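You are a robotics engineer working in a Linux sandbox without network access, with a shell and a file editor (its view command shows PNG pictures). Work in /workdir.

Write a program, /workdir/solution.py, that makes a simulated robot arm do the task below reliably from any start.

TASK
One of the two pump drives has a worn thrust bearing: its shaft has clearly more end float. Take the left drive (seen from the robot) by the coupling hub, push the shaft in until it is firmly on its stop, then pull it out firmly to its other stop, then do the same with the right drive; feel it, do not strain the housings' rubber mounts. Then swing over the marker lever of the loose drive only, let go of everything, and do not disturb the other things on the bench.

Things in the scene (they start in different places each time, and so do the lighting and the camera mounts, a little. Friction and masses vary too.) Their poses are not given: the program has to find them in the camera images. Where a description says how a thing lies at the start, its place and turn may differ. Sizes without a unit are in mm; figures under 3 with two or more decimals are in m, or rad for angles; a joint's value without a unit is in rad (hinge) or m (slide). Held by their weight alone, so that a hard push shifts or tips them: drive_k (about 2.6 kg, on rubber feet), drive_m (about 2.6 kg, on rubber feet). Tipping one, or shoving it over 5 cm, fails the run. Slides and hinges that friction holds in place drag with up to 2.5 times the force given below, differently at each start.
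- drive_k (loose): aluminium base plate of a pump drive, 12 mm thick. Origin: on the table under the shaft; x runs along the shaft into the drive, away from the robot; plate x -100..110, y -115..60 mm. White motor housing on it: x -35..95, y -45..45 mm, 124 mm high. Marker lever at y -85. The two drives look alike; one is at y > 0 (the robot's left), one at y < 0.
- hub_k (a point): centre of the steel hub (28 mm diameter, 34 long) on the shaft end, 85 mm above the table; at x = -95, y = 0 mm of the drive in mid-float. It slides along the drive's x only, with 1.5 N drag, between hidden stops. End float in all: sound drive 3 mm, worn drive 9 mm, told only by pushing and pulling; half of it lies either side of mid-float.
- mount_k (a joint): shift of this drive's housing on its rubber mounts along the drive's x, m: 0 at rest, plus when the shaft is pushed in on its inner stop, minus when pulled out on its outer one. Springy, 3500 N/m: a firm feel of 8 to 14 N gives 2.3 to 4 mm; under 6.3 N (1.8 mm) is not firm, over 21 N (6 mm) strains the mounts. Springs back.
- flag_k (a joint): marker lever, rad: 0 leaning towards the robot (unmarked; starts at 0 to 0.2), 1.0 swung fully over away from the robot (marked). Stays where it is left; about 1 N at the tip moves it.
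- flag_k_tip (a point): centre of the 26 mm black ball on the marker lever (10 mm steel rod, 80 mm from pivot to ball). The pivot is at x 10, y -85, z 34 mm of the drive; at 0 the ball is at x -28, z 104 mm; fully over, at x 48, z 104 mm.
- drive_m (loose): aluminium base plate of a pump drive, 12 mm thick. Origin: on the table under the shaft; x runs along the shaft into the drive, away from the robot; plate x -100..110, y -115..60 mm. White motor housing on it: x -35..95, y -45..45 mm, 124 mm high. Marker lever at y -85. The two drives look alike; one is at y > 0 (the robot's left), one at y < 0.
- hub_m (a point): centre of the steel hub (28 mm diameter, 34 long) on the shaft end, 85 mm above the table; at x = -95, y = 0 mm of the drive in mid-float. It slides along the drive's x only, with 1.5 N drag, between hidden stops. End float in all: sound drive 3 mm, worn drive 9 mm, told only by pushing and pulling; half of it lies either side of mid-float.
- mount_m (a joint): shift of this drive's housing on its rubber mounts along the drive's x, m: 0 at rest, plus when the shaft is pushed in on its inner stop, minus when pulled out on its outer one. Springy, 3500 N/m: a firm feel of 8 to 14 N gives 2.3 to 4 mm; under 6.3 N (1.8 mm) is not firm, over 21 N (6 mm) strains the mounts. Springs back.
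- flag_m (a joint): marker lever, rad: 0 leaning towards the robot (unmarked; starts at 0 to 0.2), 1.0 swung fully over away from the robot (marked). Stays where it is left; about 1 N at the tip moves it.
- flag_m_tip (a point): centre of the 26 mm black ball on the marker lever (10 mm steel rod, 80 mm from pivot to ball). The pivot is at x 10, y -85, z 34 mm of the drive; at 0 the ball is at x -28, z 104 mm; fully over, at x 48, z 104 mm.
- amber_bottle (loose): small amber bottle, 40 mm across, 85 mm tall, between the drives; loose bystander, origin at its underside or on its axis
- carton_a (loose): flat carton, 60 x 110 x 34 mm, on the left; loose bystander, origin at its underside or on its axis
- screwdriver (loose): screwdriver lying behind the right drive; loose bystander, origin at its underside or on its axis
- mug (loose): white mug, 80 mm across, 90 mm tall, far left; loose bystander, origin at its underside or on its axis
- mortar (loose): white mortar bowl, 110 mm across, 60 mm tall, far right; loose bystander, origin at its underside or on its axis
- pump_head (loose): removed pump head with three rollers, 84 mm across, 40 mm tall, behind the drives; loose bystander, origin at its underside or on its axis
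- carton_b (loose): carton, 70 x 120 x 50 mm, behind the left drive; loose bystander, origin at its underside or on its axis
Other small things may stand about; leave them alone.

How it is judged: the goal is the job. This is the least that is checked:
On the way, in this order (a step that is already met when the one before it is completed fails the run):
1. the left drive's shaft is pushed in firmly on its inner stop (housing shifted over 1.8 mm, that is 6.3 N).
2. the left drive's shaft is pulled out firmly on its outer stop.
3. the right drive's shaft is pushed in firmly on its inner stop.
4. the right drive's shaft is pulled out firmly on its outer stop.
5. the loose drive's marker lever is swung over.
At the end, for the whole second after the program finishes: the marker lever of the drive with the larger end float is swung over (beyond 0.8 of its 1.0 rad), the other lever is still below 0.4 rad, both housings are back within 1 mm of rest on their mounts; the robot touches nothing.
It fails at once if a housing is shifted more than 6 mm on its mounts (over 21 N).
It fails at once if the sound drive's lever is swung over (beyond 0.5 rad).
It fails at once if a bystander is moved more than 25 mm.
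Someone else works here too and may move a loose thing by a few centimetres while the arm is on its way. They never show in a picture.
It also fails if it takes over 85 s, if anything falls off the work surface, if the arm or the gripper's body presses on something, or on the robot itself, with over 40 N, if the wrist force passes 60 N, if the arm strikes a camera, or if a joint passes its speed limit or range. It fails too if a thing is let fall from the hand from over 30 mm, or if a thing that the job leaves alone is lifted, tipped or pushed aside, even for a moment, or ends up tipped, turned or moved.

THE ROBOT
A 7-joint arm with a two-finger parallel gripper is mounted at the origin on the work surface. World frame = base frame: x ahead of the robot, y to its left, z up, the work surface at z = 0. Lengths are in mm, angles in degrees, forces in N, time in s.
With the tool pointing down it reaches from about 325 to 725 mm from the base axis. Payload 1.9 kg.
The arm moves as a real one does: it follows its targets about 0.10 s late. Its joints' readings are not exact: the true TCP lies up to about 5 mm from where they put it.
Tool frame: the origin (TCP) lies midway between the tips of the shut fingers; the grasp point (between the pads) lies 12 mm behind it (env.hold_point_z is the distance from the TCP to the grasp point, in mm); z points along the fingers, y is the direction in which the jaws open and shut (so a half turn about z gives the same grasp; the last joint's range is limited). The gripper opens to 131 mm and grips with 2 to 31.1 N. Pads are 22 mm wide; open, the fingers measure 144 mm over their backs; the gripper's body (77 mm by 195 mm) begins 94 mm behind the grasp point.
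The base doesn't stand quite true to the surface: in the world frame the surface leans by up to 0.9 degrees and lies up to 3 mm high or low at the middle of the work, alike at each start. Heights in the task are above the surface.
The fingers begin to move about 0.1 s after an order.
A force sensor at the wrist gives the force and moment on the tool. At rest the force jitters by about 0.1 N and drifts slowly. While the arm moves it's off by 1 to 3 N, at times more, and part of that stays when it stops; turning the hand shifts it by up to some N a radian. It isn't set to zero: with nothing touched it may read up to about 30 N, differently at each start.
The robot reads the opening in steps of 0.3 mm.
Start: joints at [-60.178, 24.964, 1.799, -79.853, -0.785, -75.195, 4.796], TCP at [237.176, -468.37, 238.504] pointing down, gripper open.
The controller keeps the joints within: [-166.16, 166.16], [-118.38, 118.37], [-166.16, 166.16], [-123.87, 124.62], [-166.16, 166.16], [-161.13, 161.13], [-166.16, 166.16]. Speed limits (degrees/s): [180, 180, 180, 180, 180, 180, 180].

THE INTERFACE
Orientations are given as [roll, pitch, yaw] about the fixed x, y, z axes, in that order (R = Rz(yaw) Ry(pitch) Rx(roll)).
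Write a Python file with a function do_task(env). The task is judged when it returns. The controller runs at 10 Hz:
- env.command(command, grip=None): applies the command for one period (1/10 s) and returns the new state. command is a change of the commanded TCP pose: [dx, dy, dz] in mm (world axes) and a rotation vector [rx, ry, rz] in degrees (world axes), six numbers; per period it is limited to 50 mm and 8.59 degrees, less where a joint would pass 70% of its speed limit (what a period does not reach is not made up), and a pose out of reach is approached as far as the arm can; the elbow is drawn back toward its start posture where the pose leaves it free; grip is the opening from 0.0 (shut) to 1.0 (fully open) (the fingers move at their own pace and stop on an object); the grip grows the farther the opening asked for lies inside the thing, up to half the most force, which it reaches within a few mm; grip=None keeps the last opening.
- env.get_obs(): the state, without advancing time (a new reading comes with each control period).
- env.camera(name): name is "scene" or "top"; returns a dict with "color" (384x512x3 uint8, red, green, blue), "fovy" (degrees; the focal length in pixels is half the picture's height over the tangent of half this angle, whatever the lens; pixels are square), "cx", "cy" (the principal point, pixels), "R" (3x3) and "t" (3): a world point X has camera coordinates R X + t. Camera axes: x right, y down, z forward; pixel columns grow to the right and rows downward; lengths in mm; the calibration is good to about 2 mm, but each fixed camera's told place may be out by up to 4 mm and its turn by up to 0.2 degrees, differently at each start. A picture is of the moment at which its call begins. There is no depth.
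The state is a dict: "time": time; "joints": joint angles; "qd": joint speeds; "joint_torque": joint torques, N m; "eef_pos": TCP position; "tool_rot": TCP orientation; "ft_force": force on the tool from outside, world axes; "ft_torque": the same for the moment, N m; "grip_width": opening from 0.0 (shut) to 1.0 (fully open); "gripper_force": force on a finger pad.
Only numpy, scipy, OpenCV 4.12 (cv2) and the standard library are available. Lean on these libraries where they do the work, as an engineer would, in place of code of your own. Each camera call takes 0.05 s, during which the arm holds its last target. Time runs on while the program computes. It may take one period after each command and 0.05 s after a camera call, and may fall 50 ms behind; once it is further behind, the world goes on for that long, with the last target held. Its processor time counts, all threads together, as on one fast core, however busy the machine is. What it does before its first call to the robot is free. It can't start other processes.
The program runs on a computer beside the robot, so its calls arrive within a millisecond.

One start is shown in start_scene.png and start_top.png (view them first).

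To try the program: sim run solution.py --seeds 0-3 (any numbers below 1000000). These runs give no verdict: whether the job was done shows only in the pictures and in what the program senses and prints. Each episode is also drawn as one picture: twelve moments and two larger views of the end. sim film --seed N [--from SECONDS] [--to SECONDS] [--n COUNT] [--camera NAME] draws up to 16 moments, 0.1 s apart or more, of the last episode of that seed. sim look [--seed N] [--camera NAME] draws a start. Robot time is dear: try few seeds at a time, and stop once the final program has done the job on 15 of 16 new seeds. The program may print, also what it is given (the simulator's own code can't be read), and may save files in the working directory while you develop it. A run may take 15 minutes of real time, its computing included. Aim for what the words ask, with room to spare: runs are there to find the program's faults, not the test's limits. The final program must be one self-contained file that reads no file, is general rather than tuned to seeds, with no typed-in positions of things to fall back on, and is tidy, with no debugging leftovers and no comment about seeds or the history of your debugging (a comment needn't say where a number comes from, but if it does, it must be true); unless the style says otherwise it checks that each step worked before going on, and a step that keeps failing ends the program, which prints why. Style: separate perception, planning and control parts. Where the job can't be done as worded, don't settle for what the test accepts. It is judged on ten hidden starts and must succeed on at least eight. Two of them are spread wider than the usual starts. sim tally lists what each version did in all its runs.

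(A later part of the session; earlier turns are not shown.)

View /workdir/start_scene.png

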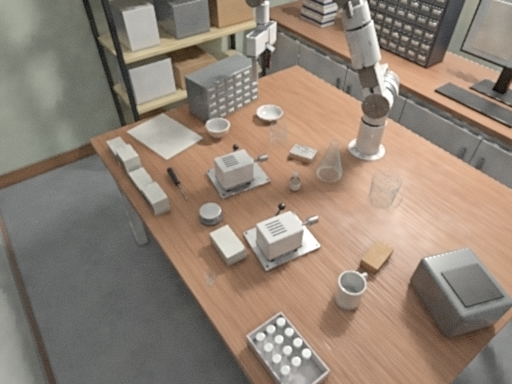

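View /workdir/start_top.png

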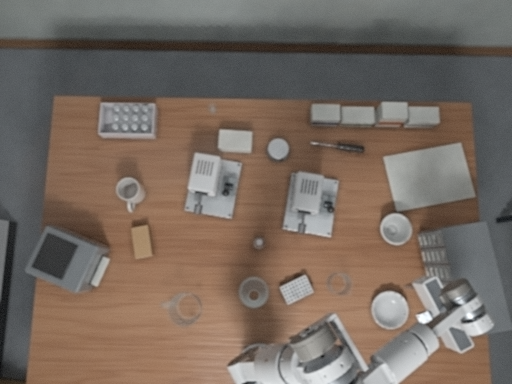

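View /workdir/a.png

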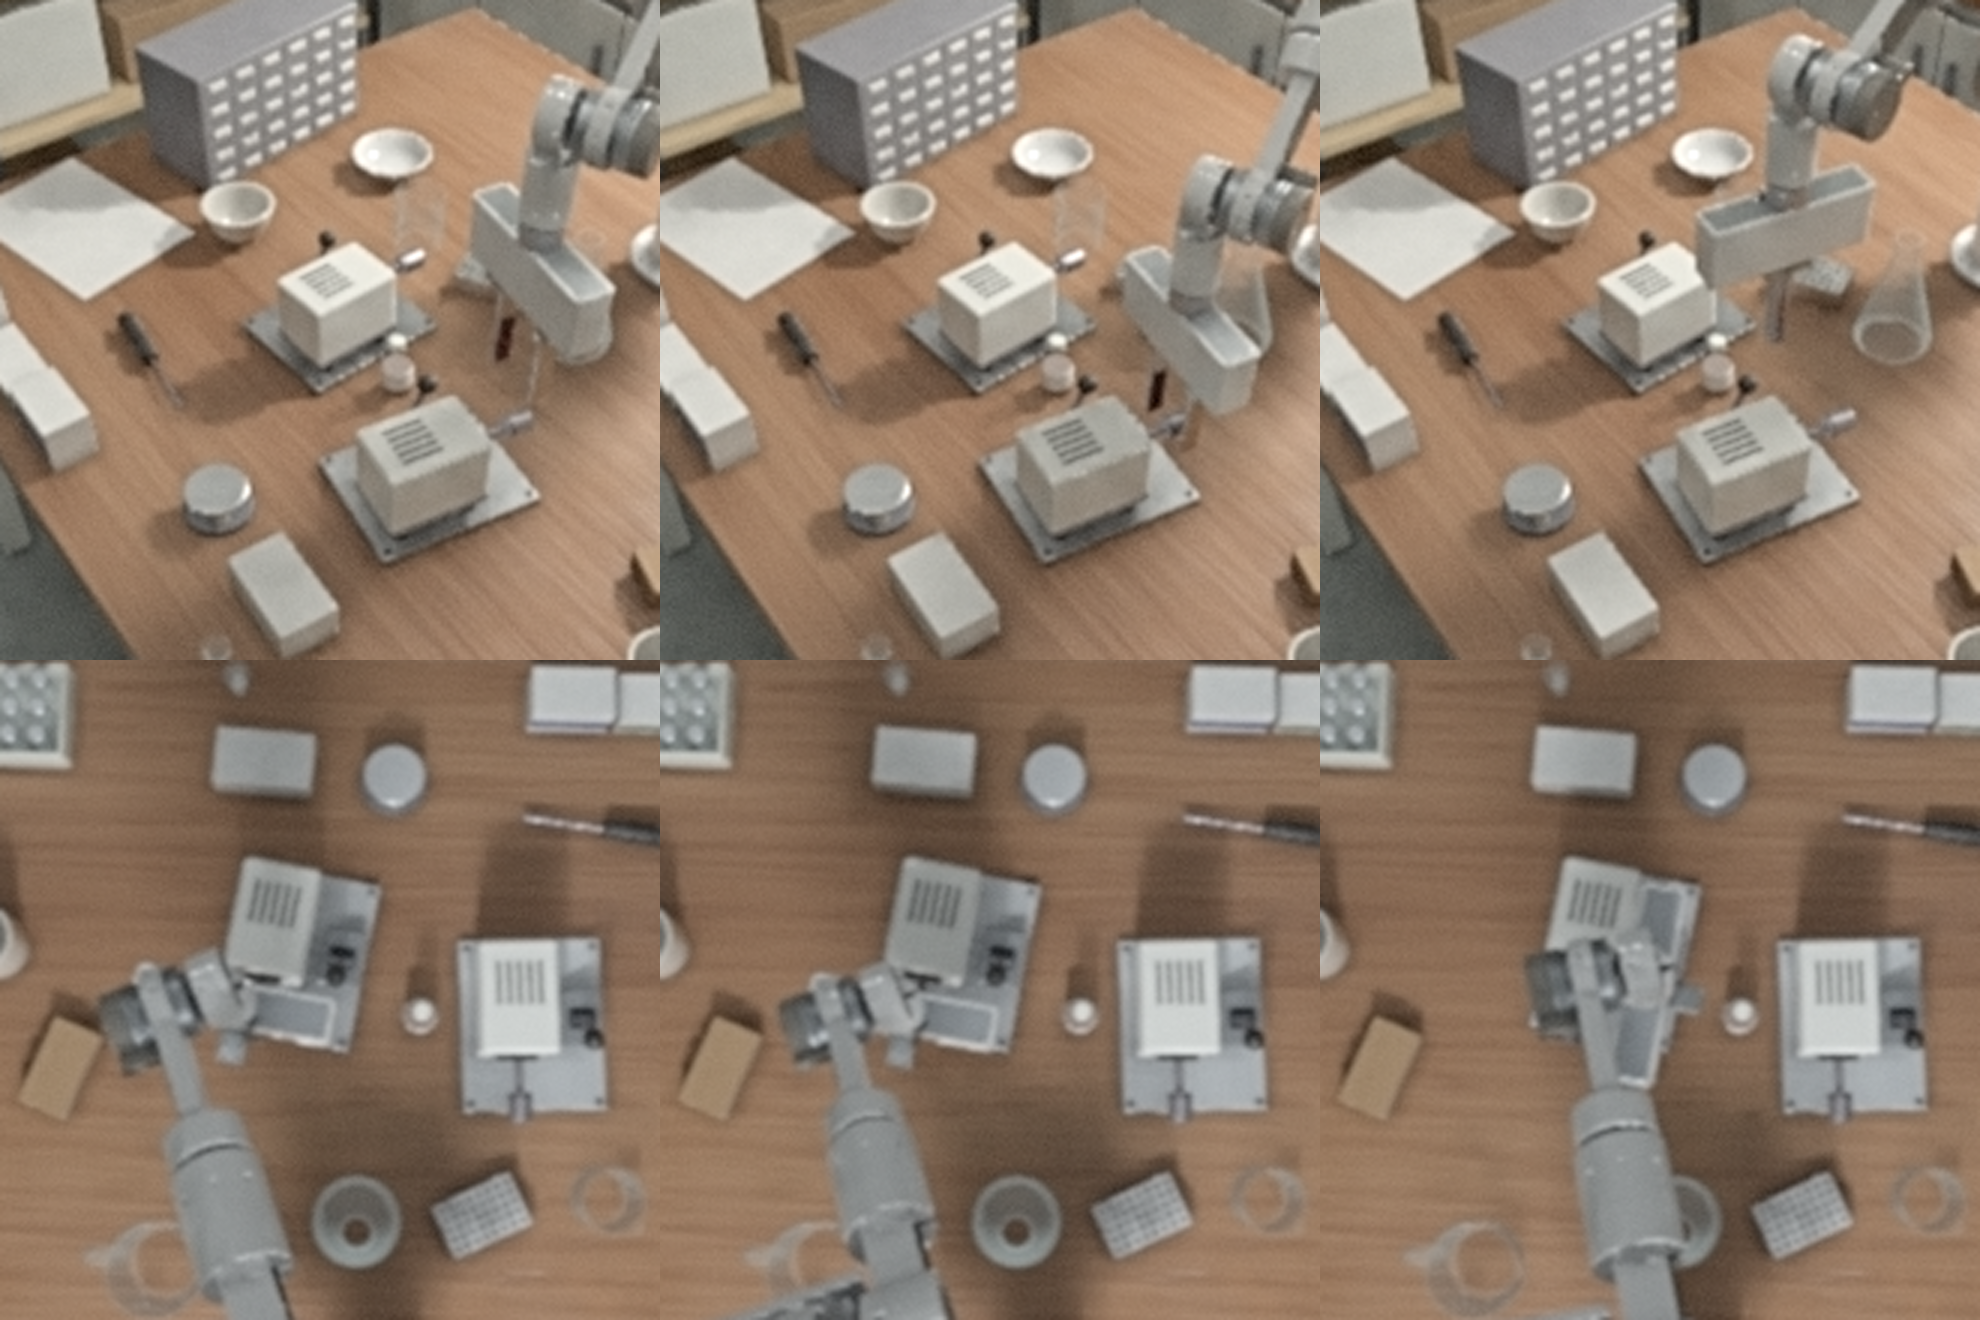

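```bash
cd /workdir; cat > part_ctl.py <<'E'

# -------------------------------------------------------------------- planning

TRAVEL_HEIGHT = 170.        # TCP height that clears housings and levers
GRIP_DEPTH = 17.            # fingertips below the shaft's axis
HUB_OPENING = 62.
FORK_OPENING = 15.          # the lever's ball nests between the fingers' edges
FORK_HEIGHT = 92.
PAD_HALF_WIDTH = 11.
EASY_REACH = 660.           # beyond this the hand leans outward
HAND_LENGTH = 300.          # roughly, from the wrist to the TCP


def hand_rotation(pose, lean=0.):
    """Fingers down, jaws across the shaft, tips leaning into the drive by lean."""
    return Rotation.from_euler("xyz", [np.pi, -lean, pose[2]])


def above(point):
    return np.array([point[0], point[1], TRAVEL_HEIGHT])


def plan_hub_grasp(pose):
    """TCP place and rotation for taking the hub from above."""
    return to_world(pose, HUB - GRIP_DEPTH * UP), hand_rotation(pose)


def fork_position(pose, angle, side_offset, gap=0.):
    """TCP place at which the fingers stand gap short of the ball at a lever angle."""
    x, y, _ = ball_centre(angle)
    nested = np.sqrt(BALL_RADIUS ** 2 - (FORK_OPENING / 2) ** 2)
    return to_world(pose, [x - nested - PAD_HALF_WIDTH - gap, y + side_offset, FORK_HEIGHT])


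def plan_lever_start(pose, side_offset):
    """TCP place and rotation just short of the unmarked lever's ball."""
    radius = np.hypot(*fork_position(pose, 1., side_offset)[:2])
    lean = np.arcsin(np.clip((radius - EASY_REACH) / HAND_LENGTH, 0., .45))
    return fork_position(pose, 0., side_offset, gap=18.), hand_rotation(pose, lean)


def end_float(inner, outer):
    """Shaft travel between two (place, push) readings, less the give of the mounts."""
    return inner[0] - outer[0] - (inner[1] - outer[1]) / MOUNT_STIFFNESS


def plausible_float(value):
    return min(abs(value - SOUND_FLOAT), abs(value - WORN_FLOAT)) < 2.2


def pick_worn(floats):
    """Index of the drive with clearly more end float, or None."""
    if abs(floats[0] - floats[1]) < (WORN_FLOAT - SOUND_FLOAT) / 2:
        return None
    return int(np.argmax(floats))


# --------------------------------------------------------------------- control

PERIOD = .1
FULL_OPENING = 131.
FIRM_FORCE = 11.
LEVER_STOP_FORCE = 6.5
BUMP_FORCE = 9.
YIELD_GAINS = np.array([.4, .25, .12])      # mm a period per N, along the drive's axes
YIELD_STEP = 1.3
LAST_RETRY_TIME = 70.


class Arm:
    """Position moves and force-guided steps of the hand."""

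    def __init__(self, env):
        self.env = env
        self.state = env.get_obs()
        self.force_zero = np.array(self.state["ft_force"])

    @property
    def position(self):
        return np.array(self.state["eef_pos"])

    @property
    def rotation(self):
        return Rotation.from_euler("xyz", self.state["tool_rot"], degrees=True)

    @property
    def force(self):
        return self.state["ft_force"] - self.force_zero

    @property
    def opening(self):
        return self.state["grip_width"] * FULL_OPENING

    def step(self, shift=(0., 0., 0.), turn=(0., 0., 0.), opening=None):
        grip = None if opening is None else opening / FULL_OPENING
        self.state = self.env.command([*shift, *np.degrees(turn)], grip)

    def hold(self, periods, opening=None):
        for _ in range(periods):
            self.step(opening=opening)

    def tare(self):
        readings = []
        for _ in range(3):
            self.step()
            readings.append(self.state["ft_force"])
        self.force_zero = np.mean(readings, axis=0)

    def glide(self, goal, rotation=None, speed=300., guarded=False):
        """A smooth straight move at the given top speed; a guarded one stops at a bump."""
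        shift = goal - self.position
        turn = np.zeros(3) if rotation is None else (rotation * self.rotation.inv()).as_rotvec()
        duration = max(1.5 * np.linalg.norm(shift) / speed, 1.5 * np.linalg.norm(turn), .4)
        phase = np.linspace(0., 1., int(np.ceil(duration / PERIOD)) + 1)
        force_before = self.force
        for share in np.diff(3 * phase ** 2 - 2 * phase ** 3):
            self.step(share * shift, share * turn)
            if guarded and np.linalg.norm(self.force - force_before) > BUMP_FORCE:
                self.step(-3 * share * shift)
                raise StepFailed("the fingers bumped into something")
        self.hold(2)

    def move(self, goal, rotation=None, speed=300., guarded=False):
        """Glide until the TCP has arrived."""
        for _ in range(3):
            self.glide(goal, rotation, speed, guarded)
            if np.linalg.norm(goal - self.position) < 2.5:
                return
        raise StepFailed(f"the hand does not reach {np.round(goal)}")

    def comply(self, axes, push=0., opening=None):
        """One step toward pushing with push along the first axis and not at all across it."""
        excess = self.force @ axes + [push, 0., 0.]
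        excess -= np.clip(excess, -.3, .3)
        self.step(axes @ np.clip(YIELD_GAINS * excess, -YIELD_STEP, YIELD_STEP), opening=opening)

    def rise(self):
        if self.position[2] < TRAVEL_HEIGHT - 10.:
            self.glide(above(self.position), speed=200.)


def look(arm, drive):
    """Bring the drive's pose up to date and return the pictures used."""
    for _ in range(3):
        views = take_views(arm.env)
        if drive.update(views):
            return views
        arm.hold(1)
    raise StepFailed("the drive cannot be seen")


def approach(arm, drive, plan, opening):
    """Lower the fingers to the place that plan gives, following the drive if it is moved."""
    drive.update(take_views(arm.env))
    arm.hold(1, opening)
    for _ in range(4):
        goal, rotation = plan(drive.pose)
        if arm.position[2] > TRAVEL_HEIGHT + 30.:
            arm.glide(np.append(goal[:2], arm.position[2]), rotation, speed=400.)
        arm.move(above(goal), rotation)
        look(arm, drive)
        if np.linalg.norm(plan(drive.pose)[0] - goal) > 3.:
            continue
        arm.move(goal, rotation, speed=80., guarded=True)
        look(arm, drive)
        if np.linalg.norm(plan(drive.pose)[0] - goal) < 4.:
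            return
        arm.rise()
    raise StepFailed("the drive does not stay in one place")


def grip_hub(arm, axes):
    """Shut the jaws slowly, letting the hub centre the hand between them."""
    arm.tare()
    opening = HUB_OPENING - 10.
    for _ in range(50):
        if abs(arm.force @ axes[:, 1]) < 4.:
            opening -= 2.
        arm.comply(axes, opening=opening)
        if opening < HUB_DIAMETER - 10.:
            break
    if abs(arm.opening - HUB_DIAMETER) > 3. or arm.state["gripper_force"] < 10.:
        raise StepFailed(f"the hub is not in the grip (opening {arm.opening:.1f} mm)")


def press(arm, axes, push):
    """Bear on the shaft's stop with push (a pull if negative); returns (place, push felt)."""
    start, readings = arm.position, []
    for _ in range(90):
        arm.comply(axes, push)
        place, felt = arm.position @ axes[:, 0], -arm.force @ axes[:, 0]
        readings = readings + [(place, felt)] if abs(felt - push) < 1.2 else []
        if len(readings) == 4:
            return np.mean(readings, axis=0)
        if np.linalg.norm(arm.position - start) > WORN_FLOAT + 2 * FIRM_FORCE / MOUNT_STIFFNESS + 6.:
            break
    raise StepFailed("the shaft does not come firmly onto its stop")


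def release_hub(arm, axes):
    """Take the load off the shaft, so that nothing springs, and open the jaws."""
    for _ in range(30):
        if np.linalg.norm(arm.force) < 1.5:
            break
        arm.comply(axes)
    arm.hold(4, HUB_OPENING)


def feel_drive(arm, drive):
    """Push and pull the shaft; returns its end float and the hub's felt sideways offset."""
    approach(arm, drive, plan_hub_grasp, HUB_OPENING)
    axes = rot_z(drive.pose[2])
    try:
        grip_hub(arm, axes)
        side_offset = (arm.position - to_world(drive.pose, HUB)) @ axes[:, 1]
        inner = press(arm, axes, FIRM_FORCE)
        outer = press(arm, axes, -FIRM_FORCE)
    finally:
        release_hub(arm, axes)
    arm.rise()
    value = end_float(inner, outer)
    if not plausible_float(value):
        raise StepFailed(f"an end float of {value:.1f} mm fits neither drive")
    return value, side_offset


def push_lever_home(arm, axis, stop):
    """Creep along axis until the lever is felt on its stop, which is expected near stop."""
    for _ in range(50):
        if -arm.force @ axis > LEVER_STOP_FORCE or (arm.position - stop) @ axis > 14.:
            return
        arm.step(1.3 * axis)


def mark_drive(arm, drive, side_offset):
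    """Swing the marker lever over and see that it stays there."""
    approach(arm, drive, lambda pose: plan_lever_start(pose, side_offset), FORK_OPENING)
    start, axis = arm.position, rot_z(drive.pose[2])[:, 0]
    stop = fork_position(drive.pose, 1., side_offset)
    arm.tare()
    try:
        arm.glide(stop - 14. * axis, speed=50., guarded=True)
        push_lever_home(arm, axis, stop)
        shortfall = (stop - arm.position) @ axis
    finally:
        arm.glide(arm.position - 25. * axis, speed=80.)
    arm.rise()
    arm.glide(above(start))
    angle = drive.lever_angle(look(arm, drive))
    if shortfall > 12. or (angle is not None and angle < .85):
        raise StepFailed(f"the lever is not over (seen at {angle}, felt {shortfall:.0f} mm short)")


def attempt(arm, name, action):
    """Carry out a step, lifting clear and trying again if it fails."""
    for _ in range(3):
        try:
            return action()
        except StepFailed as failure:
            print(f"{name}: {failure}")
            arm.hold(1)
            arm.rise()
            if arm.state["time"] > LAST_RETRY_TIME:
                break
    raise StepFailed(f"{name} keeps failing")


def find_and_mark_worn_drive(arm):
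    sides = ("left", "right")
    drives = attempt(arm, "finding the drives", lambda: find_drives(take_views(arm.env)))
    floats, offsets = zip(*[attempt(arm, f"feeling the {side} drive", lambda: feel_drive(arm, drive))
                            for side, drive in zip(sides, drives)])
    print(f"end float: left {floats[0]:.1f} mm, right {floats[1]:.1f} mm")
    worn = pick_worn(floats)
    if worn is None:
        raise StepFailed("neither drive has clearly more end float")
    attempt(arm, "swinging the lever", lambda: mark_drive(arm, drives[worn], offsets[worn]))
    print(f"marked the {sides[worn]} drive")


def do_task(env):
    try:
        find_and_mark_worn_drive(Arm(env))
    except StepFailed as failure:
        print(f"stopped: {failure}")
E
cat part_perc.py part_ctl.py > solution.py
cat > logtail.py <<'E'

import pickle as _pk, time as _tm
_do=do_task
def _wrap(name):
    f=globals()[name]
    def g(*a,**k):
        _S['tag']=name; r=f(*a,**k)
        if name in('press','feel_drive'): print('  ',name,np.round(r,1),'t=%.1f'%_S['L'][-1]['time'])
        if name=='push_lever_home': print('   lever short %.1f F'%((a[2]-a[0].position)@a[1]),np.round(a[0].force,1),'rot',np.round(a[0].state['tool_rot']),'r %.0f'%np.hypot(*a[0].position[:2]))
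        if name=='find_drives': _S['d']=r; _S['p0']=[d.pose.copy() for d in r]; print('  ',[np.round(d.pose*[1,1,57.3]).tolist() for d in r])
        _S['tag']='';return r
    globals()[name]=g
_S={'L':[],'tag':'','cam':[]}
for _n in('press','feel_drive','grip_hub','release_hub','push_lever_home','find_drives','approach'):_wrap(_n)
class _Env:
    def __init__(s,e):s.e=e
    def get_obs(s):return s.e.get_obs()
    def camera(s,n):
        c=s.e.camera(n);_S['cam'].append((n,_S['L'][-1]['time'] if _S['L'] else 0,c));return c
    def command(s,c,g=None):
        o=s.e.command(c,g);_S['L'].append(dict(o,c=np.array(c),g=g,tag=_S['tag']));return o
def do_task(env):
    e=_Env(env);_do(e);V=take_views(e)
    for d,p in zip(_S['d'],_S['p0']): print('   end: seen',d.update(V),'moved',np.round((d.pose-p)*[1,1,57.3],1),'lever',d.lever_angle(V))
    _pk.dump({k:_S[k] for k in('L','cam','p0')},open('/workdir/data/r_%d_%d.pkl'%tuple(np.round(_S['p0'][0][:2])),'wb'))
E
cat solution.py logtail.py > dev.py; sim run dev.py --seeds 3-4; ls data/r_*
```

```text
seed 3: ran (47.83 s, 0.13 s of it while the program computed)
  peaks (forces smoothed over 0.04 s; joint_speed as a share of its limit): {'wrist_N': 10.81, 'joint_speed': 0.27}; upsets: ['drive_k was moved 25 mm at 1.6 s']
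  printed:
       [[574.0, 130.0, -10.0], [505.0, -182.0, 2.0]]
       press [457.1  10.2] t=10.1
       press [442.5 -10.1] t=12.7
       feel_drive [8.8 4.5] t=15.3
       press [394.3  10.2] t=23.7
       press [385.5 -10.4] t=26.4
       feel_drive [2.9 3.4] t=30.6
    end float: left 8.8 mm, right 2.9 mm
    swinging the lever: the fingers bumped into something
       lever short 2.7 F [-7.1  2.2 -2.8] rot [180.   0.  -9.] r 588
    marked the left drive
       end: seen True moved [-0.6 -0.7  0.2] lever 1.0
       end: seen True moved [-13.8  21.1  -0.2] lever 0.1
seed 4: ran (47.13 s, 0.12 s of it while the program computed)
  peaks (forces smoothed over 0.04 s; joint_speed as a share of its limit): {'wrist_N': 10.85, 'joint_speed': 0.28}
  printed:
       [[641.0, 99.0, -12.0], [568.0, -104.0, -10.0]]
       press [516.   10.1] t=9.6
       press [507.3 -10.5] t=11.9
       feel_drive [2.7 4.5] t=14.7
       press [488.8  10.2] t=22.5
       press [474.2  -9.9] t=25.3
       feel_drive [8.8 1.2] t=27.9
    end float: left 2.7 mm, right 8.8 mm
    swinging the lever: the drive does not stay in one place
       lever short 0.6 F [-6.8  2.6  0.9] rot [-180.    1.   -9.] r 614
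    marked the right drive
       end: seen True moved [-0.1 -0.1 -0.1] lever 0.1
       end: seen True moved [0.1 0.  0. ] lever 1.0
seed 3 drawn, picture: /workdir/pics/film_19_3.png
seed 4 drawn, picture: /workdir/pics/film_19_4.png
2 run
data/r_574_130.pkl
data/r_641_99.pkl
```

View /workdir/pics/film_19_3.png

```bash
cd /workdir; cat > s2.py <<'E'
import pickle,sys
from solution import *
np.set_printoptions(precision=1,suppress=True,linewidth=200)
D=pickle.load(open(sys.argv[1],'rb'));k=int(sys.argv[2]);t0,t1=map(float,sys.argv[3:5]);st=int(sys.argv[5])
p=D['p0'][k];A=rot_z(p[2]);L=[o for o in D['L'] if t0<=o['time']<=t1];f0=L[0]['ft_force']
for o in L[::st]: print('%.1f %-9s'%(o['time'],o['tag'][:9]),o['c'][:3]@A,(o['eef_pos']-[*p[:2],0])@A,(o['ft_force']-f0)@A,'%.1f %.1f'%(o['grip_width']*131,o['gripper_force']))
for n,t,c in D['cam']:
    if t0<=t<=t1:
        v=View(c);g=p
        (m,q),=match_vents(v,to_world(g,VENT_CENTRE),80,2.,g[2]+np.radians(np.arange(-20,21,5)));q,e=fit_edges(v,q);(m2,q),=match_vents(v,to_world(q,VENT_CENTRE),6.,.75,[q[2]])
        print(n,'%.1f vent %.2f edge %.2f'%(t,m2,e),(q-p)*[1,1,57.3])
E
python3 s2.py data/r_574_130.pkl 0 32.5 48 2; python3 s2.py data/r_641_99.pkl 1 27 41 5;python3 s2.py data/r_574_130.pkl 0 4.5 15 2
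```

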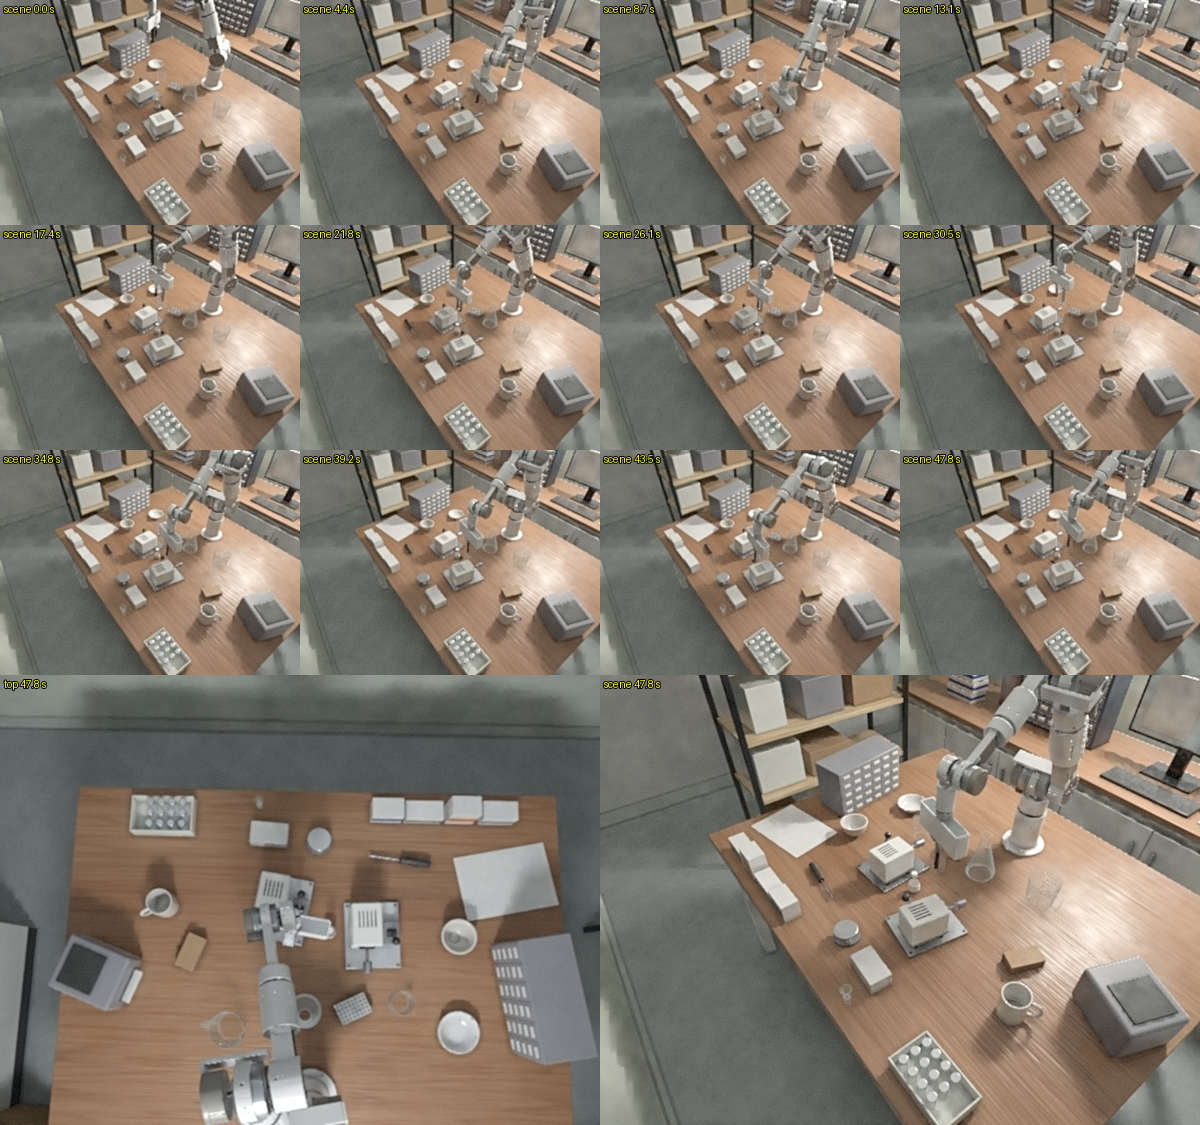

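```text
32.5 approach  [ 0.  0. -1.] [-67.3 -81.9 169.5] [0. 0. 0.] 15.0 0.0
32.7 approach  [ 0.   0.  -4.3] [-66.6 -81.5 166.4] [0.5 0.3 0.3] 15.0 0.0
32.9 approach  [ 0.   0.  -6.5] [-67.  -81.5 155.9] [ 0.6 -0.1  0.2] 15.0 0.0
33.1 approach  [ 0.   0.  -7.6] [-67.1 -81.4 142. ] [-0.4 -0.1  0.6] 15.0 0.0
33.3 approach  [ 0.   0.  -7.6] [-67.1 -81.4 126.7] [ 0.4 -1.2  0.7] 15.0 0.0
33.5 approach  [ 0.   0.  -6.5] [-67.2 -81.3 112. ] [ 0.6 -0.4  0.9] 15.0 0.0
33.7 approach  [ 0.   0.  -4.3] [-67.2 -81.3 100.2] [0.8 0.7 0.1] 15.0 0.0
33.9 approach  [ 0.  0. -1.] [-67.2 -81.3  93.5] [ 0.1  0.4 -0.3] 15.0 0.0
34.1 approach  [0. 0. 0.] [-67.  -81.2  92.6] [0.3 0.3 0. ] 15.0 0.0
34.4           [0. 0. 0.] [-67.2 -81.3  92.5] [0.2 0.3 0.1] 15.0 0.0
34.6           [ 0.4  0.  -0. ] [-67.3 -81.3  92.3] [0.3 0.4 0.1] 15.0 0.0
34.8           [ 1.8  0.  -0. ] [-65.8 -80.8  92.3] [ 0.   0.6 -0. ] 15.0 0.0
35.0           [ 2.9  0.  -0. ] [-61.4 -81.3  92.4] [ 0.1  0.6 -0.4] 15.0 0.0
35.2           [ 3.8  0.  -0. ] [-55.1 -81.3  92.3] [ 0.2  0.1 -0.3] 15.0 0.0
35.4           [ 4.4  0.  -0. ] [-47.2 -81.3  92.2] [ 0.1  0.4 -0.1] 15.0 0.0
35.6           [ 4.8  0.  -0. ] [-40.5 -80.7  93. ] [-5.3  0.6  7.8] 15.0 3.4
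35.8           [-2.6  0.   0. ] [-46.8 -81.7  91.6] [-1.5 -0.2  0.4] 15.0 0.0
36.0           [-7.4  0.   0. ] [-56.7 -81.5  92.2] [0.7 0.9 0.2] 15.0 0.0
36.2           [-2.6  0.   0. ] [-70.1 -81.   92.7] [-0.2  0.4  0.1] 15.0 0.0
36.4           [0. 0. 0.] [-72.7 -81.   92.5] [ 0.1  0.2 -0. ] 15.0 0.0
36.6           [0.  0.  5.7] [-73.3 -81.3  92.8] [0.1 0.3 0. ] 15.0 0.0
36.8           [ 0.   0.  18.6] [-73.5 -81.1 113.5] [-1.1  0.4  0. ] 15.0 0.0
37.0           [ 0.   0.  14.3] [-72.7 -81.1 150.6] [ 0.3 -0.5 -0.1] 15.0 0.0
37.2           [0. 0. 0.] [-72.7 -80.8 169.9] [0.1 0.8 0.2] 15.0 0.0
37.5 approach  [0. 0. 0.] [-73.2 -81.1 169.7] [0.3 0.3 0.1] 15.0 0.0
37.7 approach  [1.6 0.1 0.1] [-72.2 -81.1 169.8] [0.5 0.2 0.2] 15.0 0.0
37.9 approach  [0.7 0.  0. ] [-69.1 -81.  169.8] [ 0.4  0.6 -0.1] 15.0 0.0
38.1 approach  [0. 0. 0.] [-68.4 -80.9 169.9] [0.1 0.2 0.1] 15.0 0.0
38.4 approach  [-0.  -0.  -2.8] [-67.7 -80.7 169.3] [-0.   0.4  0.2] 15.0 0.0
38.6 approach  [-0.  -0.  -5.6] [-68.1 -80.8 161.5] [ 0.4 -0.5  0.6] 15.0 0.0
38.8 approach  [-0.  -0.  -7.2] [-68.2 -81.1 149.1] [-0.1  0.1 -0.1] 15.0 0.0
39.0 approach  [-0.  -0.  -7.8] [-68.4 -80.9 134.2] [-0.   0.1  0.7] 15.0 0.0
39.2 approach  [-0.  -0.  -7.2] [-68.5 -80.9 118.9] [0.3 1.  0.1] 15.0 0.0
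39.4 approach  [-0.  -0.  -5.6] [-68.5 -80.9 105.3] [ 0.8 -0.7  0.3] 15.0 0.0
39.6 approach  [-0.  -0.  -2.8] [-68.6 -80.9  95.7] [0.4 0.6 0.1] 15.0 0.0
39.8 approach  [0. 0. 0.] [-68.5 -80.9  92.2] [0.1 0.2 0. ] 15.0 0.0
40.1           [0. 0. 0.] [-68.4 -80.8  92.2] [ 0.2 -0.   0.2] 15.0 0.0
40.3           [0. 0. 0.] [-68.5 -80.9  92.1] [0.3 0.1 0.1] 15.0 0.0
40.5           [ 1.1  0.  -0. ] [-68.6 -80.9  91.7] [-0.1  0.1  0.2] 15.0 0.0
40.7           [ 2.4  0.  -0. ] [-65.3 -81.   92. ] [0.3 0.  0.2] 15.0 0.0
40.9           [ 3.4  0.  -0. ] [-59.8 -80.9  91.9] [0.4 0.6 0.4] 15.0 0.0
41.1           [ 4.1  0.  -0. ] [-52.6 -80.9  91.9] [0.1 0.3 0.5] 15.0 0.0
41.3           [ 4.6  0.  -0. ] [-44.  -80.9  91.9] [ 0.5 -0.   0.6] 15.0 0.0
41.5           [ 4.9  0.  -0. ] [-35.9 -81.   91.7] [-2.8  0.7  1.8] 15.0 1.1
41.7           [ 4.9  0.  -0. ] [-24.7 -80.7  92.5] [-2.3 -0.3  2.8] 15.0 1.6
41.9           [ 4.6  0.  -0. ] [-14.8 -80.7  91.9] [-1.6  0.   3.6] 15.0 1.3
42.1           [ 4.1  0.  -0. ] [ -5.8 -80.7  91.8] [-1.1  1.1  2.7] 15.0 1.1
42.3           [ 3.4  0.  -0. ] [  1.9 -80.7  91.6] [-1.3  0.7  1.8] 15.0 1.1
42.5           [ 2.4  0.  -0. ] [  7.6 -80.6  91.2] [-1.   0.3  0.6] 15.0 1.1
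42.7           [ 1.1  0.  -0. ] [ 11.1 -80.6  90.9] [-1.6  0.5 -1.4] 15.0 1.2
42.9           [0. 0. 0.] [ 12.6 -80.6  91. ] [-2.   0.9 -2.6] 15.0 1.3
43.1 push_leve [ 1.3 -0.   0. ] [ 13.2 -80.6  91.3] [-2.1  0.6 -3. ] 15.0 1.4
43.3 push_leve [ 1.3 -0.   0. ] [ 15.9 -80.6  91.6] [-2.3  0.7 -3.2] 15.0 1.5
43.5 push_leve [ 1.3 -0.   0. ] [ 18.5 -80.6  91.6] [-2.4  1.2 -3.9] 15.0 1.7
43.7 push_leve [ 1.3 -0.   0. ] [ 21.1 -80.6  91.6] [-2.9  1.  -3.7] 15.0 1.9
43.9 push_leve [ 1.3 -0.   0. ] [ 23.6 -80.6  91.5] [-3.4  1.  -4.6] 15.0 2.1
44.1 push_leve [ 1.3 -0.   0. ] [ 25.  -80.6  91.4] [-5.4  1.1 -3.6] 15.0 3.0
44.3           [-2.6  0.   0. ] [ 25.2 -80.6  91.3] [-7.5  1.4 -1.9] 15.0 3.9
44.5           [-7.4  0.1  0. ] [ 24.2 -81.1  92.9] [ 0.4  1.2 -1.1] 15.0 0.2
44.7           [-2.6  0.   0. ] [  9.4 -81.2  93.7] [-0.1 -0.1  0.1] 15.0 0.0
44.9           [0. 0. 0.] [  5.5 -81.   92.6] [ 0.1  0.1 -0. ] 15.0 0.0
45.1           [ 0.   0.  14.3] [  3.2 -81.6  98. ] [ 0.9  0.3 -2.1] 15.0 0.0
45.3           [ 0.   0.  18.6] [  4.5 -80.5 132.1] [1.2 0.  0.5] 15.0 0.0
45.5           [0.  0.  5.7] [  5.3 -80.2 164.5] [ 0.2 -0.4  1.4] 15.0 0.0
45.7           [0. 0. 0.] [  4.  -80.5 169.2] [ 0.1 -0.  -0. ] 15.0 0.0
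45.9           [-24.9  -0.1   0.3] [ -9.5 -81.7 167.7] [ 0.8 -0.2  0.5] 15.0 0.0
46.1           [-11.3  -0.1   0.1] [-56.2 -80.8 171.2] [-2.3  0.7 -0.4] 15.0 0.0
46.3           [0. 0. 0.] [-67.3 -81.  171.1] [0.4 0.5 0.1] 15.0 0.0
top 34.1 vent 0.89 edge 0.62 [ 2.1 -1.6 -0.7]
scene 34.1 vent 0.91 edge 0.84 [0.8 0.8 0.6]
top 37.3 vent 0.94 edge 0.64 [-0.7 -0.9 -0. ]
scene 37.3 vent 0.94 edge 0.83 [-0.9  1.   0.3]
top 38.1 vent 0.94 edge 0.57 [-0.2 -1.  -0.3]
scene 38.1 vent 0.94 edge 0.83 [-0.8  0.8  0.2]
top 39.9 vent 0.88 edge 0.60 [ 2.1 -1.3 -0.8]
scene 39.9 vent 0.91 edge 0.84 [0.9 0.8 0.4]
top 46.3 vent 0.94 edge 0.59 [ 0.1 -1.3 -0.3]
scene 46.3 vent 0.94 edge 0.86 [-0.5  0.8  0.3]
top 46.3 vent 0.94 edge 0.55 [-0.1 -1.7  0. ]
scene 46.3 vent 0.94 edge 0.86 [-0.5  0.8  0.2]
27.0           [0.  0.  4.4] [-99.4   2.1  68.2] [0. 0. 0.] 61.9 0.0
27.5           [ 0.   0.  16.4] [-98.2   2.  139.6] [ 0.3 -0.3  0.8] 62.1 0.0
28.1 approach  [0. 0. 0.] [-98.7   2.3 170.8] [0.1 0.  0.4] 62.1 0.0
28.6 approach  [ 3.4 -9.1 -0.1] [-70.  -77.4 169. ] [ 0.9 -0.9  0.9] 15.0 0.0
29.2 approach  [-0.9  0.7  0.2] [-67.  -83.7 170.4] [-0.1 -0.2  0.3] 15.0 0.0
29.8 approach  [-0.   0.  -2.8] [-68.3 -83.1 169.8] [ 0.3 -0.3  0.5] 15.0 0.0
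30.3 approach  [-0.   0.  -7.7] [-68.6 -83.1 142.2] [-0.2  0.7 -0. ] 15.0 0.0
30.8 approach  [-0.   0.  -5.6] [-68.7 -82.9 105.3] [-0.  -0.2  1. ] 15.0 0.0
31.3 approach  [0. 0. 0.] [-68.5 -82.7  92. ] [ 0.1 -0.2  0.5] 15.0 0.0
31.9 approach  [ 0.   0.  14.4] [-68.3 -83.  150.5] [ 0.  -0.5 -0.1] 15.0 0.0
32.4 approach  [ 1.8 -0.6  0.1] [-67.8 -83.1 170.1] [-0.2  0.1  0.2] 15.0 0.0
33.0 approach  [-0.7  0.1 -0. ] [-63.3 -84.5 170.2] [ 0.1 -0.   0.4] 15.0 0.0
33.5 approach  [0. 0. 0.] [-67.8 -83.7 170.1] [0.4 0.  0.3] 15.0 0.0
34.1 approach  [-0.   0.  -6.6] [-67.8 -83.5 156. ] [ 0.3  0.3 -0. ] 15.0 0.0
34.6 approach  [-0.   0.  -7.2] [-68.  -83.5 118.9] [0.5 0.1 1. ] 15.0 0.0
35.1 approach  [-0.  0. -1.] [-68.1 -83.4  93. ] [0.3 0.1 0.2] 15.0 0.0
35.7 approach  [ 0.   0.  18.7] [-68.7 -83.3 113.1] [ 0.   0.5 -0.8] 15.0 0.0
36.2 approach  [0. 0. 0.] [-68.4 -83.2 169.6] [0.1 0.2 0.2] 15.0 0.0
36.8 approach  [ 0.1 -0.3  0. ] [-67.9 -83.9 169.9] [0.3 0.1 0.3] 15.0 0.0
37.4 approach  [-0.   0.  -2.8] [-67.1 -84.3 169.2] [0.5 0.4 0.7] 15.0 0.0
37.9 approach  [-0.   0.  -7.6] [-67.7 -84.4 141.8] [-0.6 -0.4  0.4] 15.0 0.0
38.4 approach  [-0.   0.  -5.6] [-67.8 -84.2 105.3] [0.6 0.3 0.5] 15.0 0.0
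38.9 approach  [0. 0. 0.] [-67.6 -84.3  92.2] [ 0.1 -0.1  0.2] 15.0 0.0
39.5           [ 1.1  0.  -0. ] [-67.8 -84.2  91.7] [ 0.  -0.2  0.3] 15.0 0.0
40.0           [ 3.6  0.  -0. ] [-56.2 -84.   91.9] [ 0.1 -0.1  0.2] 15.0 0.0
40.5           [ 4.8  0.  -0. ] [-36.9 -83.9  91.9] [-2.5  0.7  2.8] 15.0 1.5
top 27.9 vent 0.93 edge 0.58 [1.6 1.6 0.7]
scene 27.9 vent 0.83 edge 0.70 [-2.4 -4.2  1.1]
top 28.8 vent 0.56 edge 0.33 [-31.2 -32.1  -2.6]
scene 28.8 vent 0.84 edge 0.73 [-2.  -3.4 -0. ]
top 29.5 vent 0.59 edge 0.29 [-33.3 -28.8  -2.3]
scene 29.5 vent 0.84 edge 0.70 [-2.2 -3.8  0.8]
top 31.3 vent 0.54 edge 0.74 [4.9 0.8 1. ]
scene 31.3 vent 0.75 edge 0.73 [ 2.1 -4.9  0.8]
top 32.8 vent 0.57 edge 0.35 [-29.4 -32.8   0.7]
scene 32.8 vent 0.84 edge 0.73 [-2.3 -3.6  0.7]
top 33.5 vent 0.60 edge 0.28 [-33.5 -29.1  -2.1]
scene 33.5 vent 0.84 edge 0.72 [-2.7 -3.3  0.5]
top 35.3 vent 0.52 edge 0.73 [4.8 0.5 1.1]
scene 35.3 vent 0.74 edge 0.71 [ 2.3 -4.9  0.9]
top 36.3 vent 0.60 edge 0.30 [-34.2 -29.2  -2.3]
scene 36.3 vent 0.84 edge 0.72 [-2.3 -3.9  0.8]
top 37.1 vent 0.60 edge 0.36 [-33.  -27.5  -5.4]
scene 37.1 vent 0.84 edge 0.72 [-2.2 -3.7  0.2]
top 38.9 vent 0.54 edge 0.65 [5.3 1.2 0.8]
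scene 38.9 vent 0.74 edge 0.72 [ 1.8 -4.7  0.5]
4.5 approach  [ 0.  -0.  -6.7] [-94.7   0.8 147.4] [0. 0. 0.] 62.1 0.0
4.7 approach  [ 0.  -0.  -7.5] [-94.7   0.7 133.5] [ 0.7 -0.1 -0.1] 62.1 0.0
4.9 approach  [ 0.  -0.  -7.6] [-94.7   0.7 118.4] [ 0.5 -0.3 -0.4] 62.1 0.0
5.1 approach  [ 0.  -0.  -7.1] [-94.7   0.6 103.4] [ 1.2 -0.4  0. ] 62.1 0.0
5.3 approach  [ 0.  -0.  -6.1] [-94.7   0.6  89.7] [ 0.8 -0.2  0.3] 62.1 0.0
5.5 approach  [ 0.  -0.  -4.4] [-94.7   0.5  78.5] [ 0.6 -0.2 -0.1] 62.1 0.0
5.7 approach  [ 0.  -0.  -2.1] [-94.7   0.5  71. ] [ 0.4 -0.4  0.6] 62.1 0.0
5.9 approach  [0. 0. 0.] [-94.9   0.3  68.1] [ 0.6 -0.1  0.1] 62.1 0.0
6.2 grip_hub  [0. 0. 0.] [-94.8   0.3  68.2] [ 0.4 -0.4  0.2] 62.1 0.0
6.4 grip_hub  [0. 0. 0.] [-94.6   0.4  68.2] [ 0.6 -0.3  0.1] 62.1 0.0
6.6 grip_hub  [0. 0. 0.] [-94.5   0.5  68.2] [ 0.7 -0.1  0.2] 52.4 0.0
6.8 grip_hub  [0. 0. 0.] [-94.6   0.5  68.2] [ 0.4 -0.3  0.3] 46.3 0.0
7.0 grip_hub  [0. 0. 0.] [-94.6   0.5  68.2] [ 0.5 -0.4  0.1] 42.3 0.0
7.2 grip_hub  [0. 0. 0.] [-94.6   0.4  68.2] [ 0.5 -0.4  0.3] 38.2 0.0
7.4 grip_hub  [0. 0. 0.] [-94.7   1.4  68.2] [ 0.6  0.7 -0.4] 34.4 0.5
7.6 grip_hub  [ 0.   0.5 -0.1] [-94.7   3.3  68.2] [ 0.8  3.2 -1. ] 30.3 1.8
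7.8 grip_hub  [ 0.   1.1 -0.1] [-94.6   4.5  68.1] [ 0.5  4.6 -0.6] 27.5 15.5
8.0 grip_hub  [0. 1. 0.] [-94.6   4.5  68.1] [0.2 3.1 0.6] 27.5 15.5
8.2 grip_hub  [-0.1  0.6  0.1] [-94.5   4.5  68.1] [0.  1.4 1.4] 27.5 15.5
8.4 grip_hub  [0.  0.1 0.1] [-94.6   4.5  68.1] [ 0.3 -0.7  1.2] 27.5 15.5
8.6 press     [ 1.3 -0.2  0.1] [-94.7   4.5  68.1] [ 0.2 -2.   0.4] 27.5 15.5
8.8 press     [ 1.3 -0.5  0.1] [-93.2   4.6  68.1] [-1.5 -3.3  1.8] 27.5 15.5
9.0 press     [ 1.3 -0.7  0.1] [-90.4   4.6  68.1] [-0.9 -2.7 -0.2] 27.5 15.5
9.2 press     [ 1.3 -0.4 -0. ] [-88.9   4.6  68.1] [-3.4 -1.9  0.5] 27.5 15.5
9.4 press     [ 1.3 -0.3  0.1] [-88.    4.6  68.1] [-6.7 -1.2  2.4] 27.5 15.5
9.6 press     [ 1.  -0.1  0.3] [-87.4   4.6  68.1] [-8.7 -0.9  3.2] 27.5 15.5
9.8 press     [ 0.5 -0.1  0.3] [-87.2   4.6  68.1] [-9.4 -0.8  2.1] 27.5 15.5
10.0 press     [ 0.2 -0.   0.2] [-87.1   4.6  68.1] [-9.8 -0.3  1.1] 27.5 15.5
10.2 press     [-1.3  0.   0.1] [-87.    4.6  68.1] [-9.8 -0.2  0.5] 27.5 15.5
10.4 press     [-1.3  0.   0. ] [-87.5   4.6  68.1] [-8.1 -0.1 -0.5] 27.5 15.5
10.6 press     [-1.3  0.  -0.1] [-88.2   4.6  68.2] [-5.5  0.1 -2.6] 27.5 15.5
10.8 press     [-1.3  0.1 -0.4] [-88.7   4.6  68.2] [-3.4  0.8 -4.5] 27.5 15.5
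11.0 press     [-1.3  0.3 -0.7] [-89.3   4.6  68.2] [-1.1  1.7 -7.5] 27.5 15.5
11.2 press     [-1.3  0.5 -0.9] [-89.9   4.5  68.2] [ 1.1  1.7 -5.9] 27.5 15.5
11.4 press     [-1.3  0.4 -0.5] [-91.6   4.6  68.1] [ 2.   0.9 -0.4] 27.5 15.5
11.6 press     [-1.3  0.1  0.2] [-94.5   4.6  68. ] [ 2.1 -0.5  4.8] 27.5 15.5
11.8 press     [-1.3  0.   0.6] [-98.    4.6  68. ] [ 2.2 -0.7  3.8] 27.5 15.5
12.0 press     [-1.3 -0.   0.3] [-100.     4.6   68.1] [ 5.3 -1.2  1.1] 27.5 15.5
12.2 press     [-1.3 -0.1 -0. ] [-101.     4.6   68.1] [ 8.4 -1.3 -1.9] 27.5 15.5
12.4 press     [-0.6 -0.1 -0.3] [-101.6    4.6   68.1] [10.5 -0.8 -3.1] 27.5 15.5
12.6 press     [-0.2 -0.  -0.2] [-101.7    4.6   68.1] [10.7 -0.8 -1.3] 27.5 15.5
12.8 release_h [ 1.3 -0.  -0.1] [-101.7    4.6   68.1] [10.6 -0.9 -0.6] 27.5 15.5
13.0 release_h [ 1.3 -0.  -0.1] [-101.2    4.6   68.1] [ 8.6 -1.   0.7] 27.5 15.5
13.2 release_h [ 1.3 -0.   0.2] [-100.4    4.6   68.1] [ 5.7 -0.8  2.7] 27.5 15.5
13.4 release_h [ 1.3 -0.   0.3] [-100.     4.6   68. ] [ 4.2 -0.7  4.3] 27.5 15.5
13.6 release_h [ 0.8 -0.   0.6] [-99.4   4.6  68. ] [ 2.2 -0.5  5. ] 27.5 15.5
13.8 release_h [ 0.4 -0.   0.4] [-99.2   4.6  68.1] [ 1.3 -0.4  2.7] 27.5 15.5
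14.0 release_h [0. 0. 0.] [-98.9   4.5  68.1] [ 0.1 -0.4  0.1] 27.5 15.5
14.2 release_h [0. 0. 0.] [-98.    4.7  68.6] [ 0.5 -0.3 -0. ] 58.0 0.0
14.4           [0.  0.  4.3] [-97.2   4.4  69.2] [ 0.8  0.1 -0.3] 61.9 0.0
14.6           [ 0.   0.  16.2] [-96.8   4.1  86.3] [ 0.7 -0.8 -0.1] 62.1 0.0
14.8           [ 0.   0.  18.6] [-96.2   4.2 121.6] [-0.2 -1.6  0.4] 62.1 0.0
top 6.0 vent 0.93 edge 0.68 [-0.5 -1.  -0.3]
scene 6.0 vent 0.93 edge 0.81 [-0.9  0.8  0.4]
```

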